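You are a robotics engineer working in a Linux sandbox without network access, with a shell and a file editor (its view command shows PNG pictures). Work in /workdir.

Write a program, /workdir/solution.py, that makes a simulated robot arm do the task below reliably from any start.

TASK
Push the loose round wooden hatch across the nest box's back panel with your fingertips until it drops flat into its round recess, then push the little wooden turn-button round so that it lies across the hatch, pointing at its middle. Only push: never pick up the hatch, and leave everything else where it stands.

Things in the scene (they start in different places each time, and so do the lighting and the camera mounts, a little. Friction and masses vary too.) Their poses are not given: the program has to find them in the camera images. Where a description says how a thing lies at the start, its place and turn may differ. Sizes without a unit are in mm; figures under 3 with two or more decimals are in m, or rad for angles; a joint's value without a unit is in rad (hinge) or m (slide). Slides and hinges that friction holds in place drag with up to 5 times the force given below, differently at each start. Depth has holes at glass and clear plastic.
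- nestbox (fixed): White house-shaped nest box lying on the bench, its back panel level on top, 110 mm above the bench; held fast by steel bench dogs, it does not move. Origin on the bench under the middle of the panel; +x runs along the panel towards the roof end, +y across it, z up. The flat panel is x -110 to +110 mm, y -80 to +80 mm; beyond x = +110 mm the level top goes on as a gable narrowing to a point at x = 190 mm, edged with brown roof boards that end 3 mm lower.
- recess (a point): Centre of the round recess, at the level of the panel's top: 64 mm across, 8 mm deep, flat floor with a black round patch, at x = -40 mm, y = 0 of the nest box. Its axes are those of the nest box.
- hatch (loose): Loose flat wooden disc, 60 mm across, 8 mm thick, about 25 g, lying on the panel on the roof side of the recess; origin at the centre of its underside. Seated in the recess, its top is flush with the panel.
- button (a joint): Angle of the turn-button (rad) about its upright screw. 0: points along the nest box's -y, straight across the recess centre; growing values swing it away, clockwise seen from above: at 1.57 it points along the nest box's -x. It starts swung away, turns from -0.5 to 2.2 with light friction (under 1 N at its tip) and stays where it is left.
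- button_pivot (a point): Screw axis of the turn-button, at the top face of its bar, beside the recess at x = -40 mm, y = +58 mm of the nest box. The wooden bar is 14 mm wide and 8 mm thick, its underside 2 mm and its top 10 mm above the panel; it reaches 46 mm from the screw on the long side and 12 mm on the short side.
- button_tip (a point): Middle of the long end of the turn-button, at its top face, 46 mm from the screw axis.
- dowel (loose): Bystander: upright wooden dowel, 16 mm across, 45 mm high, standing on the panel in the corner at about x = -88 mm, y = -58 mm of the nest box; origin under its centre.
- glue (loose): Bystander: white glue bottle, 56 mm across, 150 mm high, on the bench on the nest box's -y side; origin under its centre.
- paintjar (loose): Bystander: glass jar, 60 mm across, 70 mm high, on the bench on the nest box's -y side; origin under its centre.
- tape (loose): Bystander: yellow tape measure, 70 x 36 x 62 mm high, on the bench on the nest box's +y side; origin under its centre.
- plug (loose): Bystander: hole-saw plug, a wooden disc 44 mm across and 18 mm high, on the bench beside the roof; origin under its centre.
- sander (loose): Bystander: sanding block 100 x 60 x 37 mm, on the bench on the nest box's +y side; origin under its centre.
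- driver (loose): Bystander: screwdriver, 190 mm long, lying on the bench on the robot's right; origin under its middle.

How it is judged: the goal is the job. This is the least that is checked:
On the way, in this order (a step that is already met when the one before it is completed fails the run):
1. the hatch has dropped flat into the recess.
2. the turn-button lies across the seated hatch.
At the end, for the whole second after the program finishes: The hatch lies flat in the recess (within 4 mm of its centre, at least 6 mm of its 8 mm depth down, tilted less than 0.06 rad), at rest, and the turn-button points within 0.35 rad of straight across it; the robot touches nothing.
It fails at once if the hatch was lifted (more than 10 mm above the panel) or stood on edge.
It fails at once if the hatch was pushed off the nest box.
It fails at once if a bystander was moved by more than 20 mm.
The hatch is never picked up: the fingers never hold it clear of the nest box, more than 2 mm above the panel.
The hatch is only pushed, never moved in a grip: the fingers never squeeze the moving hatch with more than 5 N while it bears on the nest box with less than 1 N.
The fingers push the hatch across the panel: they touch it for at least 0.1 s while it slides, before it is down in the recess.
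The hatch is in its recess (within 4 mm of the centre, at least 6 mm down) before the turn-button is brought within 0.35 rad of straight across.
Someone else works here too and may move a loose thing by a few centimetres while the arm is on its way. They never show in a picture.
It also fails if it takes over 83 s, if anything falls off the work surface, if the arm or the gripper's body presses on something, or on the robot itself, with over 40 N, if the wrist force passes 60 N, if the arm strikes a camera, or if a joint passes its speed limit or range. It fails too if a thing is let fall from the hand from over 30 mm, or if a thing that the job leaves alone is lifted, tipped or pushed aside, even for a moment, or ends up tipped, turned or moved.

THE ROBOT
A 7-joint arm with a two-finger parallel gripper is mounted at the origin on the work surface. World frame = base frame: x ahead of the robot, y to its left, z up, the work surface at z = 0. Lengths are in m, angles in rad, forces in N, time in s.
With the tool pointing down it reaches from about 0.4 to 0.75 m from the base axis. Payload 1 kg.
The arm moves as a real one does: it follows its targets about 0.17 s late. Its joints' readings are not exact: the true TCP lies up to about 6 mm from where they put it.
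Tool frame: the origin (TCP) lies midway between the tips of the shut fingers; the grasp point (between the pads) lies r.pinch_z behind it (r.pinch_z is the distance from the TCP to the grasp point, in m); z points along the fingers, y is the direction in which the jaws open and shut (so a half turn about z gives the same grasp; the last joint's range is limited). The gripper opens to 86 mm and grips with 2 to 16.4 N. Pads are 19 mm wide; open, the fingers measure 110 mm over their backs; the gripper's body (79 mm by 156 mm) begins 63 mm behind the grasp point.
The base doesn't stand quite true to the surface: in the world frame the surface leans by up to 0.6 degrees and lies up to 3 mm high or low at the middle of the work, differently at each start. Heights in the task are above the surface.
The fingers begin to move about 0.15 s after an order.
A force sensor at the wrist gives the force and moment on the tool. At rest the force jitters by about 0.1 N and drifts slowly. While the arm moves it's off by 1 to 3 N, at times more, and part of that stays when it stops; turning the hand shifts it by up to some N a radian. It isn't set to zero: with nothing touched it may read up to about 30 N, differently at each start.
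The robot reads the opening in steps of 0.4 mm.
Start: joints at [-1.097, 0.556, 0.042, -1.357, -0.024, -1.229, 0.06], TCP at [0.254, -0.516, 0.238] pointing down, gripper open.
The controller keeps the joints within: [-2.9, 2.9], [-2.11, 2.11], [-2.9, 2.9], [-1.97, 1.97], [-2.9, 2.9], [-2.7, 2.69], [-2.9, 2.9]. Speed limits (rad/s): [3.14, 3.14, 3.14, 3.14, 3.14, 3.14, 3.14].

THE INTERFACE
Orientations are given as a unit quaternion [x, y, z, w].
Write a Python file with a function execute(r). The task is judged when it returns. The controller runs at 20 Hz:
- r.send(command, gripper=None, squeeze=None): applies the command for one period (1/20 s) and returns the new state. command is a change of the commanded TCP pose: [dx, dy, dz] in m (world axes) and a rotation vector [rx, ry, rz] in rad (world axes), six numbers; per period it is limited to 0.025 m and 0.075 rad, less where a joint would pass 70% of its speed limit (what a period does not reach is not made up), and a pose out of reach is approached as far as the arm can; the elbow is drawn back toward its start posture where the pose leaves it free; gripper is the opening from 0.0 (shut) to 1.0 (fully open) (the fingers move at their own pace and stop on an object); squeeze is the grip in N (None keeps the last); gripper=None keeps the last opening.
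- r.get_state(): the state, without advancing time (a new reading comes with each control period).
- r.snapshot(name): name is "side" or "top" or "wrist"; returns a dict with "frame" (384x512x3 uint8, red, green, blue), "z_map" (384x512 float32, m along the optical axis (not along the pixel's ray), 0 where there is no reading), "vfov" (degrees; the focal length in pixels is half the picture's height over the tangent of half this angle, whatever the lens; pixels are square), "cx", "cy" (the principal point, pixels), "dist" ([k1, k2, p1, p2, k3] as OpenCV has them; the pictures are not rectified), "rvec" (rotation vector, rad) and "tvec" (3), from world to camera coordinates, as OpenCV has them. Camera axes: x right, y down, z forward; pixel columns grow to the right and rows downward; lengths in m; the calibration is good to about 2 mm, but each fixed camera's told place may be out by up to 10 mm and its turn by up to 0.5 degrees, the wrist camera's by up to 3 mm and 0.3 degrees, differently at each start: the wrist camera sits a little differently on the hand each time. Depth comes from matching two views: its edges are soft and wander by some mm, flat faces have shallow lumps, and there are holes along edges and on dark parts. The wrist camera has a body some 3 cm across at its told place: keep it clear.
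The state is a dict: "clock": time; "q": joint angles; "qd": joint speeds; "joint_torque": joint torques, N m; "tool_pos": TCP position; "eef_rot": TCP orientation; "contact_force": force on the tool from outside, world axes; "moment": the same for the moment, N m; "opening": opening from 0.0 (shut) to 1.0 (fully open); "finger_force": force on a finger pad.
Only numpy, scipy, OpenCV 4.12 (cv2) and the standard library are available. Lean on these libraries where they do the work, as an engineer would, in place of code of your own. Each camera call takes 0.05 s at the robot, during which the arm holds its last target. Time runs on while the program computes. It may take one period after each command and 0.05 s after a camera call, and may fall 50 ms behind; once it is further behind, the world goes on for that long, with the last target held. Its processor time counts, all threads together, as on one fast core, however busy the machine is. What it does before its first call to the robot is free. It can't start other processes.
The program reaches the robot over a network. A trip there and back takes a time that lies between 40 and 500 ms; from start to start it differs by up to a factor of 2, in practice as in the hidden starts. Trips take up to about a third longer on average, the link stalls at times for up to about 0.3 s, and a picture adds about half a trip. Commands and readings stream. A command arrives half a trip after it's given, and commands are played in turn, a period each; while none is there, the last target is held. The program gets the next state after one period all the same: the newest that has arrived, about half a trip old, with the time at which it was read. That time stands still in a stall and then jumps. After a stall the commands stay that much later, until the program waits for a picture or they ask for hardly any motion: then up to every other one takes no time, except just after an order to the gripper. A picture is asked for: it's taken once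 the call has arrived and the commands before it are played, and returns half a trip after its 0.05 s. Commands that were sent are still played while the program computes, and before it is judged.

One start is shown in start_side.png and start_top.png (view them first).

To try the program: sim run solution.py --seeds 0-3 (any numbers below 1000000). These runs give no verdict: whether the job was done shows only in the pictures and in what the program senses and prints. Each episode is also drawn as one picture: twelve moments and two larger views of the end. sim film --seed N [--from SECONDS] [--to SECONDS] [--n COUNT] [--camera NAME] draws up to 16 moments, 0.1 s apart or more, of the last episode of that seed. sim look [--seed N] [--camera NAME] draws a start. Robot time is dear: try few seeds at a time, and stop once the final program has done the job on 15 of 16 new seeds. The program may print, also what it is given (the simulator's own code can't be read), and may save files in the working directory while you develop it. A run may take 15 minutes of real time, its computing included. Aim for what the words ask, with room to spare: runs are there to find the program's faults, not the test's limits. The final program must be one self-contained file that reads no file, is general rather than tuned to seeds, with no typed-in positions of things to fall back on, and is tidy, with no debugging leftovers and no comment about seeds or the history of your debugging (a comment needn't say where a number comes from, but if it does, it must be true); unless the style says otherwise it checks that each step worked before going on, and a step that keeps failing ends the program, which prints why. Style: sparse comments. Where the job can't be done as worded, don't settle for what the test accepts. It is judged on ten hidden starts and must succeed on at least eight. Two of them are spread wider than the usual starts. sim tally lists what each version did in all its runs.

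View /workdir/start_side.png

View /workdir/start_top.png

```bash
cd /workdir; ls -la; sim --help; sim run --help; sim look --help; sim film --help; python3 -V; nproc
```

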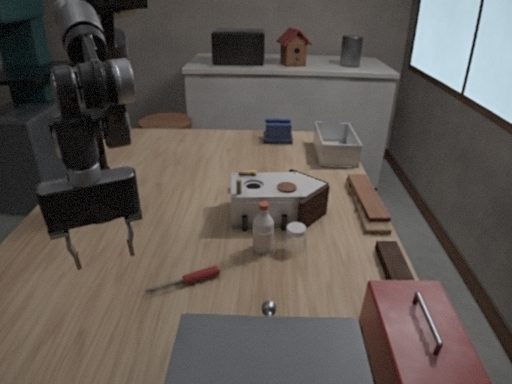

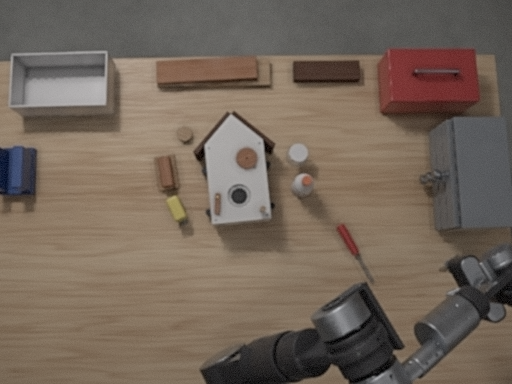

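```text
total 544
drwxr-xr-x  3 agent agent   4096 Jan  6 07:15 .
drwxr-xr-x 23 root  root    4096 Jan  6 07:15 ..
drwxr-xr-x  2 agent agent   4096 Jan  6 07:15 pics
-rw-r--r--  1 agent agent 273141 Jan  1  1970 start_side.png
-rw-r--r--  1 agent agent 269262 Jan  1  1970 start_top.png
usage: sim [-h] {run,look,film,tally} ...

positional arguments:
  {run,look,film,tally}

options:
  -h, --help            show this help message and exit
usage: sim run [-h] [--seeds SEEDS] [--film] program

positional arguments:
  program

options:
  -h, --help     show this help message and exit
  --seeds SEEDS
  --film
usage: sim look [-h] [--seed SEED] [--camera CAMERA]

options:
  -h, --help       show this help message and exit
  --seed SEED
  --camera CAMERA
usage: sim film [-h] [--seed SEED] [--from START] [--to STOP] [--n N]
                [--camera CAMERA]

options:
  -h, --help       show this help message and exit
  --seed SEED
  --from START
  --to STOP
  --n N
  --camera CAMERA
Python 3.13.15
4
```

```bash
cd /workdir; for s in 0 1 2 3; do sim look --seed $s --camera top; done; sim look --seed 0 --camera wrist; ls pics; sim tally
```

```text
picture: /workdir/pics/look_1.png
picture: /workdir/pics/look_2.png
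picture: /workdir/pics/look_3.png
picture: /workdir/pics/look_4.png
picture: /workdir/pics/look_5.png
look_1.png
look_2.png
look_3.png
look_4.png
look_5.png
no runs yet
```

```bash
cd /workdir; python3 -c "
import cv2,numpy as np
I=[cv2.imread(f'pics/look_{i}.png') for i in range(1,6)]
print([i.shape for i in I])
cv2.imwrite('m.png',np.vstack([np.hstack(I[:2]),np.hstack(I[2:4])]))"
```

View /workdir/m.png

View /workdir/pics/look_5.png

```text
[(384, 512, 3), (384, 512, 3), (384, 512, 3), (384, 512, 3), (384, 512, 3)]
```

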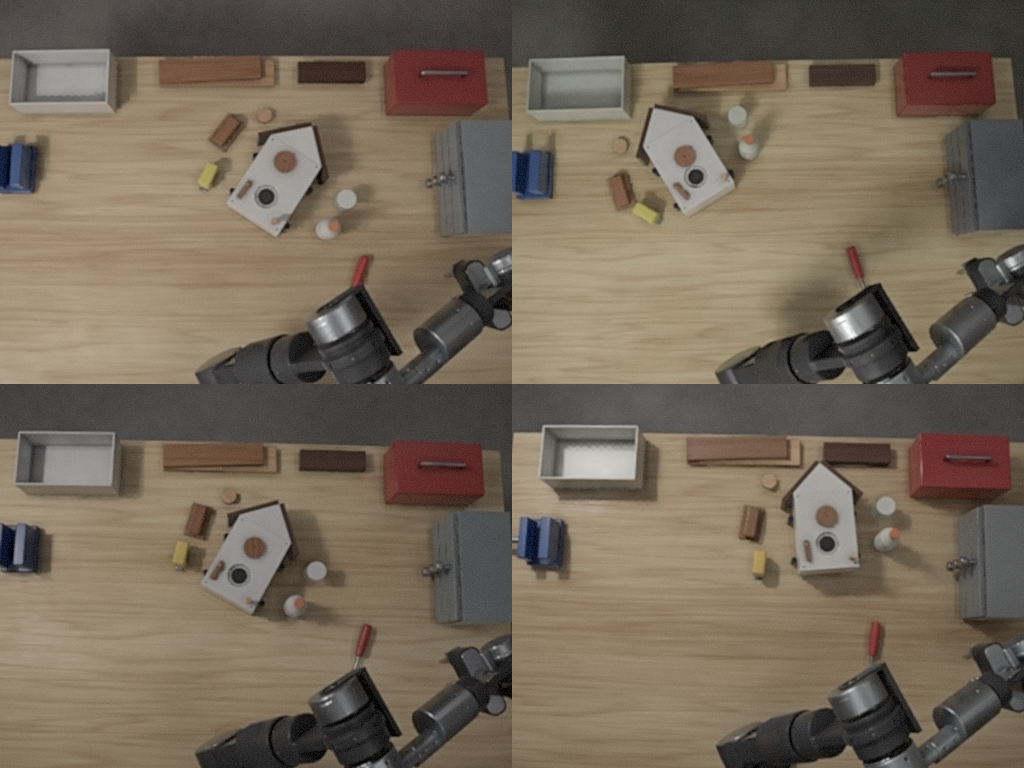

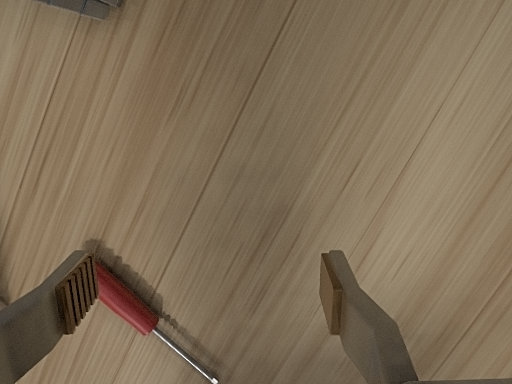

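```bash
cd /workdir; mkdir -p d; cat > probe0.py <<'E'
import numpy as np, pickle, time
def execute(r):
    s=r.get_state(); print(s, r.pinch_z, [a for a in dir(r) if not a.startswith('_')])
    D={n:r.snapshot(n) for n in ('top','side','wrist')}
    D['s']=r.get_state()
    print(D['s']['clock'])
    for n in ('top','side','wrist'): print(n,{k:v for k,v in D[n].items() if k not in('frame','z_map')})
    for i in range(30): s=r.send([0]*6,gripper=0.0)
    D['w2']=r.snapshot('wrist'); D['s2']=r.get_state()
    pickle.dump(D,open('d/p0_%d.pkl'%time.time(),'wb'))
E
sim run probe0.py --seeds 0; ls d
```

```text
seed 0: ran (4.62 s)
  peaks (forces smoothed over 0.04 s; joint_speed as a share of its limit): {'wrist_N': 0.15, 'joint_speed': 0.0}
  printed:
    {'clock': 0.0, 'q': array([-1.09742717,  0.55586269,  0.04356865, -1.36547115, -0.02161389,
           -1.2292996 ,  0.06033127]), 'qd': array([-6.85964483e-03, -1.10896697e-03, -4.49040319e-03,  7.48077019e-05,
           -1.63116270e-03,  1.60804173e-03,  1.83554522e-04]), 'joint_torque': array([ -0.17137876, -39.92371019,  -1.6779447 ,   9.02576005,
            -0.63882608,  -0.08995508,   0.06307316]), 'tool_pos': array([ 0.25307147, -0.51230635,  0.2354646 ]), 'eef_rot': array([ 0.84901657, -0.52834735, -0.00310749, -0.00320775]), 'contact_force': array([  6.24950497,  12.06010296, -20.20376912]), 'moment': array([ 0.3634581 , -0.02580987,  0.09557695]), 'finger_force': 0.0, 'opening': 0.9988543371522095} 0.0115 ['Unreachable', 'get_state', 'pinch_z', 'send', 'snapshot']
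    1.2167
    top {'vfov': 40.973232268003926, 'cx': 246.24513607108145, 'cy': 193.569461256298, 'dist': array([-0.06454866,  0.        ,  0.        ,  0.        ,  0.        ]), 'rvec': array([ 2.1363149 , -2.15885136,  0.14510548]), 'tvec': array([-1.01746295e-04,  5.29544578e-01,  1.41566740e+00])}
    side {'vfov': 54.48647410389756, 'cx': 253.33359767528597, 'cy': 189.43874534946403, 'dist': array([-0.11631451,  0.        ,  0.        ,  0.        ,  0.        ]), 'rvec': array([ 2.06853012,  0.01963652, -0.00397157]), 'tvec': array([-0.52035266,  0.077787  ,  1.19514194])}
    wrist {'vfov': 49.556995376334555, 'cx': 259.74559281470414, 'cy': 189.44113662903646, 'dist': array([-0.05604405,  0.        ,  0.        ,  0.        ,  0.        ]), 'rvec': array([-0.69303568,  2.9681093 ,  0.43240473]), 'tvec': array([-0.01864171,  0.51128109,  0.54867404])}
seed 0 drawn, picture: /workdir/pics/film_1_0.png
1 run
p0_1799219772.pkl
```

```bash
cd /workdir; cat > a.py <<'E'
import pickle,glob,numpy as np,cv2
from scipy.spatial.transform import Rotation as R
np.set_printoptions(precision=4,suppress=True)
D=pickle.load(open(glob.glob('d/p0*')[0],'rb'))
for n in ('top','side','wrist'):
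    c=D[n];Rm=cv2.Rodrigues(c['rvec'])[0];print(n,-Rm.T@c['tvec'])
s=D['s'];T=R.from_quat(s['eef_rot']).as_matrix();print(T)
print('cam in tool',T.T@(-Rm.T@c['tvec']-s['tool_pos']));print(T.T@Rm.T)
def cloud(c):
    f=192/np.tan(np.radians(c['vfov'])/2);K=np.array([[f,0,c['cx']],[0,f,c['cy']],[0,0,1]])
    u,v=np.meshgrid(np.arange(512.),np.arange(384.))
    n=cv2.undistortPoints(np.dstack([u,v]).reshape(-1,1,2),K,c['dist']).reshape(384,512,2)
    P=np.dstack([n,np.ones((384,512))])*c['z_map'][...,None]
    return (P-c['tvec'])@cv2.Rodrigues(c['rvec'])[0]
P=cloud(D['top']);z=P[...,2];
a=cv2.applyColorMap(np.clip((z-0.08)/0.06*255,0,255).astype('u1'),cv2.COLORMAP_JET);a[D['top']['z_map']==0]=0
cr=lambda i:cv2.resize(i[90:260,190:360],(512,512),interpolation=cv2.INTER_CUBIC)
w=D['w2'];zz=cv2.applyColorMap(np.clip(w['z_map']/0.4*255,0,255).astype('u1'),cv2.COLORMAP_JET)
cv2.imwrite('m.png',np.vstack([np.hstack([cr(D['top']['frame'][...,::-1]),cr(a)]),np.hstack([w['frame'][...,::-1],zz])]))
print(D['s2'])
E
python3 a.py
```

View /workdir/m.png

View /workdir/pics/film_1_0.png

```text
top [ 0.3284 -0.0103  1.4753]
side [ 0.5327 -1.0047  0.6419]
wrist [ 0.2685 -0.5883  0.3803]
[[ 0.4419 -0.8971 -0.0018]
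 [-0.897  -0.4419  0.0087]
 [-0.0086 -0.0022 -1.    ]]
cam in tool [ 0.0737  0.0195 -0.1455]
[[ 0.0007 -0.961  -0.2765]
 [ 1.      0.0007  0.0001]
 [ 0.0001 -0.2765  0.961 ]]
{'clock': 3.1917, 'q': array([-1.0973,  0.5558,  0.0436, -1.3655, -0.0216, -1.2293,  0.0603]), 'qd': array([ 0.0003,  0.0005, -0.001 , -0.0003, -0.0002, -0.0004, -0.0008]), 'joint_torque': array([ -0.1389, -39.8675,  -1.7282,   8.9721,  -0.6546,  -0.1136,
         0.0427]), 'tool_pos': array([ 0.2531, -0.5123,  0.2355]), 'eef_rot': array([ 0.8491, -0.5283, -0.0031, -0.0032]), 'contact_force': array([  6.5798,  12.1232, -20.6152]), 'moment': array([ 0.3745, -0.0243,  0.099 ]), 'finger_force': 0.0, 'opening': 0.004196866962824409}
```

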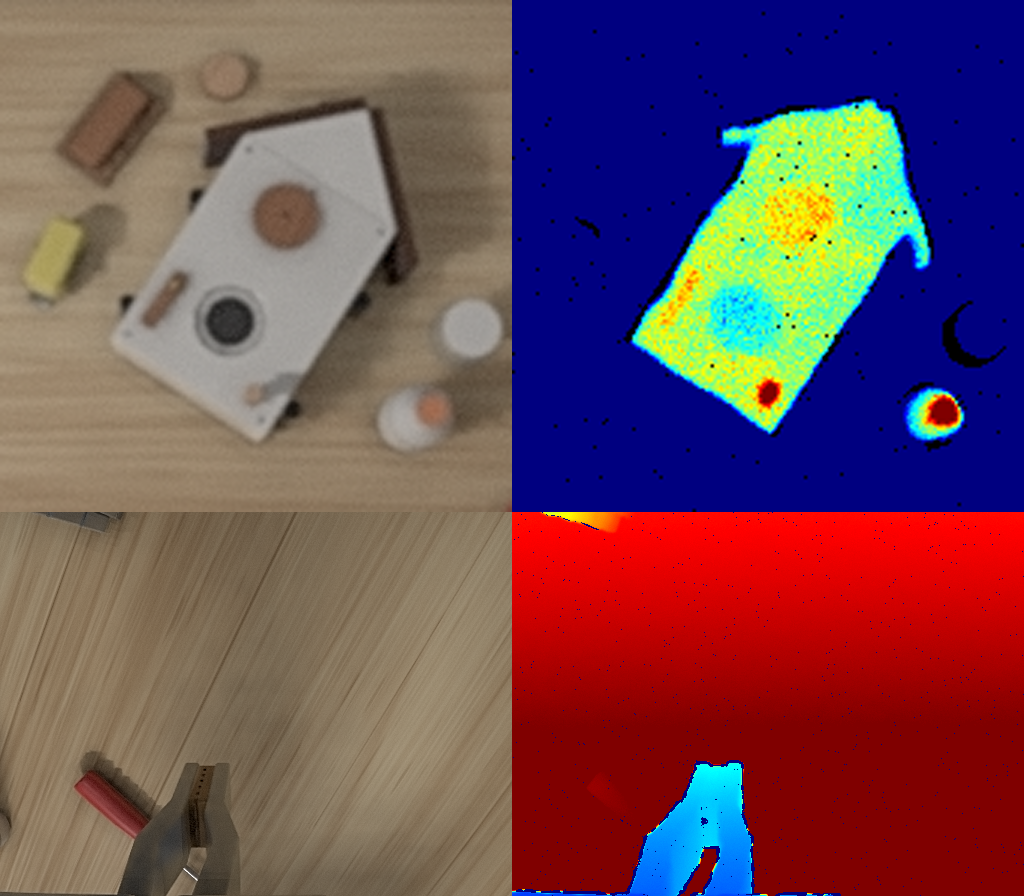

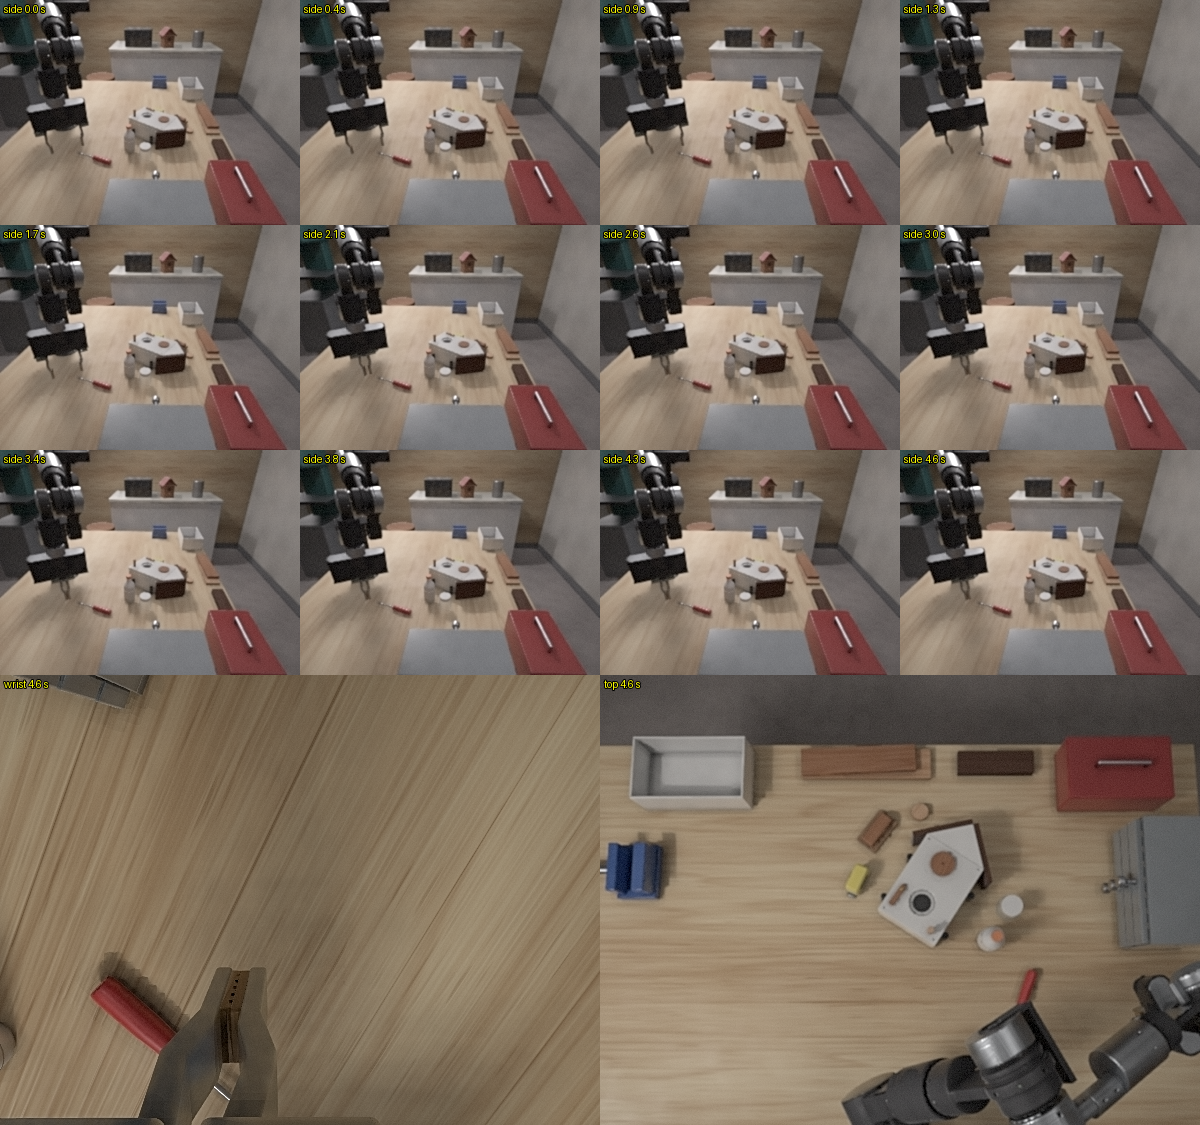

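```bash
cd /workdir; cat > base.py <<'E'
import numpy as np, cv2
from scipy.spatial.transform import Rotation as R
from scipy.optimize import least_squares
class View:
    def __init__(s,c):
        s.rgb=c['frame'];s.depth=c['z_map'];h,w=s.depth.shape
        f=h/2/np.tan(np.radians(c['vfov'])/2)
        s.K=np.array([[f,0,c['cx']],[0,f,c['cy']],[0,0,1]]);s.dist=np.asarray(c['dist'],float)
        s.rvec=np.asarray(c['rvec'],float);s.tvec=np.asarray(c['tvec'],float)
        s.R=cv2.Rodrigues(s.rvec)[0];s.eye=-s.R.T@s.tvec
        m=cv2.initInverseRectificationMap(s.K,s.dist,np.eye(3),np.eye(3),(w,h),cv2.CV_32FC1) if 0 else None
        u,v=np.meshgrid(np.arange(w,dtype='f4'),np.arange(h,dtype='f4'))
        n=cv2.undistortPoints(np.dstack([u,v]).reshape(-1,1,2),s.K,s.dist).reshape(h,w,2)
        s.rays=np.dstack([n,np.ones((h,w))])@s.R
        s.P=s.eye+s.rays*s.depth[...,None]
OUT=np.array([[-.11,-.08],[.11,-.08],[.19,0],[.11,.08],[-.11,.08]])
def find_box(v):
    z=v.P[...,2]; m=((abs(z-.11)<.02)&(v.depth>0)&(v.rgb.min(2)>60)).astype('u1')
    m=cv2.morphologyEx(m,cv2.MORPH_CLOSE,np.ones((3,3)));m=cv2.morphologyEx(m,cv2.MORPH_OPEN,np.ones((5,5)))
    n,l,st,_=cv2.connectedComponentsWithStats(m)
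    k=1+np.argmax(st[1:,4]);p=v.P[(l==k)&(v.depth>0)]
    c=p[:,:2].mean(0);w,V=np.linalg.eigh(np.cov(p[:,:2].T));a=V[:,1]*np.sign(V[0,1])
    return c-a*.021,np.arctan2(a[1],a[0]),np.median(p[:,2])
E
cat base.py > probe1.py; cat >> probe1.py <<'E'
import pickle,time
def execute(r):
    L=[];S={}
    s=r.get_state();cmd=[s['tool_pos'].copy(),R.from_quat(s['eef_rot'])]
    def send(d,tag='',**k):
        s=r.send(list(d),**k);cmd[0]=cmd[0]+d[:3];cmd[1]=R.from_rotvec(d[3:])*cmd[1];L.append((tag,cmd[0].copy(),s));return s
    def wait(n,**k):
        for i in range(n): s=send(np.zeros(6),'w',**k)
        return s
    def move(p,yaw,v):
        Rt=R.from_euler('z',yaw)*R.from_euler('x',np.pi)
        d=np.r_[p-cmd[0],(Rt*cmd[1].inv()).as_rotvec()]
        n=int(max(np.linalg.norm(d[:3])/v,np.linalg.norm(d[3:])/.8,.3)*20*1.5)+1
        t=np.linspace(0,1,n+1);t=t*t*(3-2*t)
        for k in np.diff(t): send(d*k,'m')
        s=wait(16);print(s['clock'],'err',(s['tool_pos']-p)*1e3,(R.from_quat(s['eef_rot'])*Rt.inv()).as_rotvec(),s['q'].round(2))
    def snap(n,c='wrist'): S[n]=(r.snapshot(c),r.get_state())
    snap('top','top');c,yaw,z=find_box(View(S['top'][0]));print(c,yaw,z)
    B=lambda x,y,h:np.r_[c+R.from_euler('z',yaw).apply([x,y,0])[:2],z+h]
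    move(B(.03,0,.14),yaw,.3);snap('hi')
    wait(20,gripper=.4);snap('hi4')
    move(B(.06,0,.07),yaw,.15);snap('mid')
    move(B(.115,0,.03),yaw,.15);snap('lo');snap('top2','top');snap('side2','side')
    move(B(.125,0,.012),yaw,.05);snap('lo2')
    f0=np.mean([wait(1)['contact_force'] for i in range(5)],0)
    for i in range(120):
        s=send(np.array([0,0,-.0002,0,0,0]),'t')
        if s['contact_force'][2]-f0[2]>4:break
    wait(12);snap('touch')
    for i in range(30): send(np.array([0,0,.0002,0,0,0]),'u')
    wait(12)
    move(B(.0,.02,.1),yaw,.15);wait(20,gripper=0);snap('shut')
    pickle.dump((L,S),open('d/p1.pkl','wb'))
E
sim run probe1.py --seeds 0
```

```text
seed 0: ran (25.7 s)
  peaks (forces smoothed over 0.04 s; joint_speed as a share of its limit): {'wrist_N': 10.5, 'joint_speed': 0.16}
  printed:
    [ 0.54848352 -0.08380394] -0.5847516250225608 0.11193325682684074
    3.7583 err [ 0.66415065 -3.73494842  3.05802037] [-0.00724243 -0.00604632 -0.000678  ] [-0.24  0.53  0.18 -1.34 -0.1  -1.27  0.53]
    7.3167 err [-0.68016713 -5.87870576  2.73530626] [-0.00890813 -0.00402855 -0.00187468] [-0.22  0.66  0.1  -1.33 -0.08 -1.15  0.48]
    9.275 err [ 0.74949192 -3.44046401  3.29356652] [-0.00642825 -0.00657428  0.00011114] [-0.25  0.8   0.12 -1.17 -0.1  -1.17  0.46]
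    12.0917 err [ 0.49197314 -3.88794631  3.17529075] [-0.00683963 -0.00604123 -0.00083017] [-0.25  0.84  0.12 -1.15 -0.1  -1.15  0.45]
    22.7917 err [ 0.47952116 -3.89783585  2.78234805] [-0.00654483 -0.0056101  -0.0013532 ] [-0.1   0.55  0.03 -1.44 -0.03 -1.15  0.52]
seed 0 drawn, picture: /workdir/pics/film_2_0.png
1 run
```

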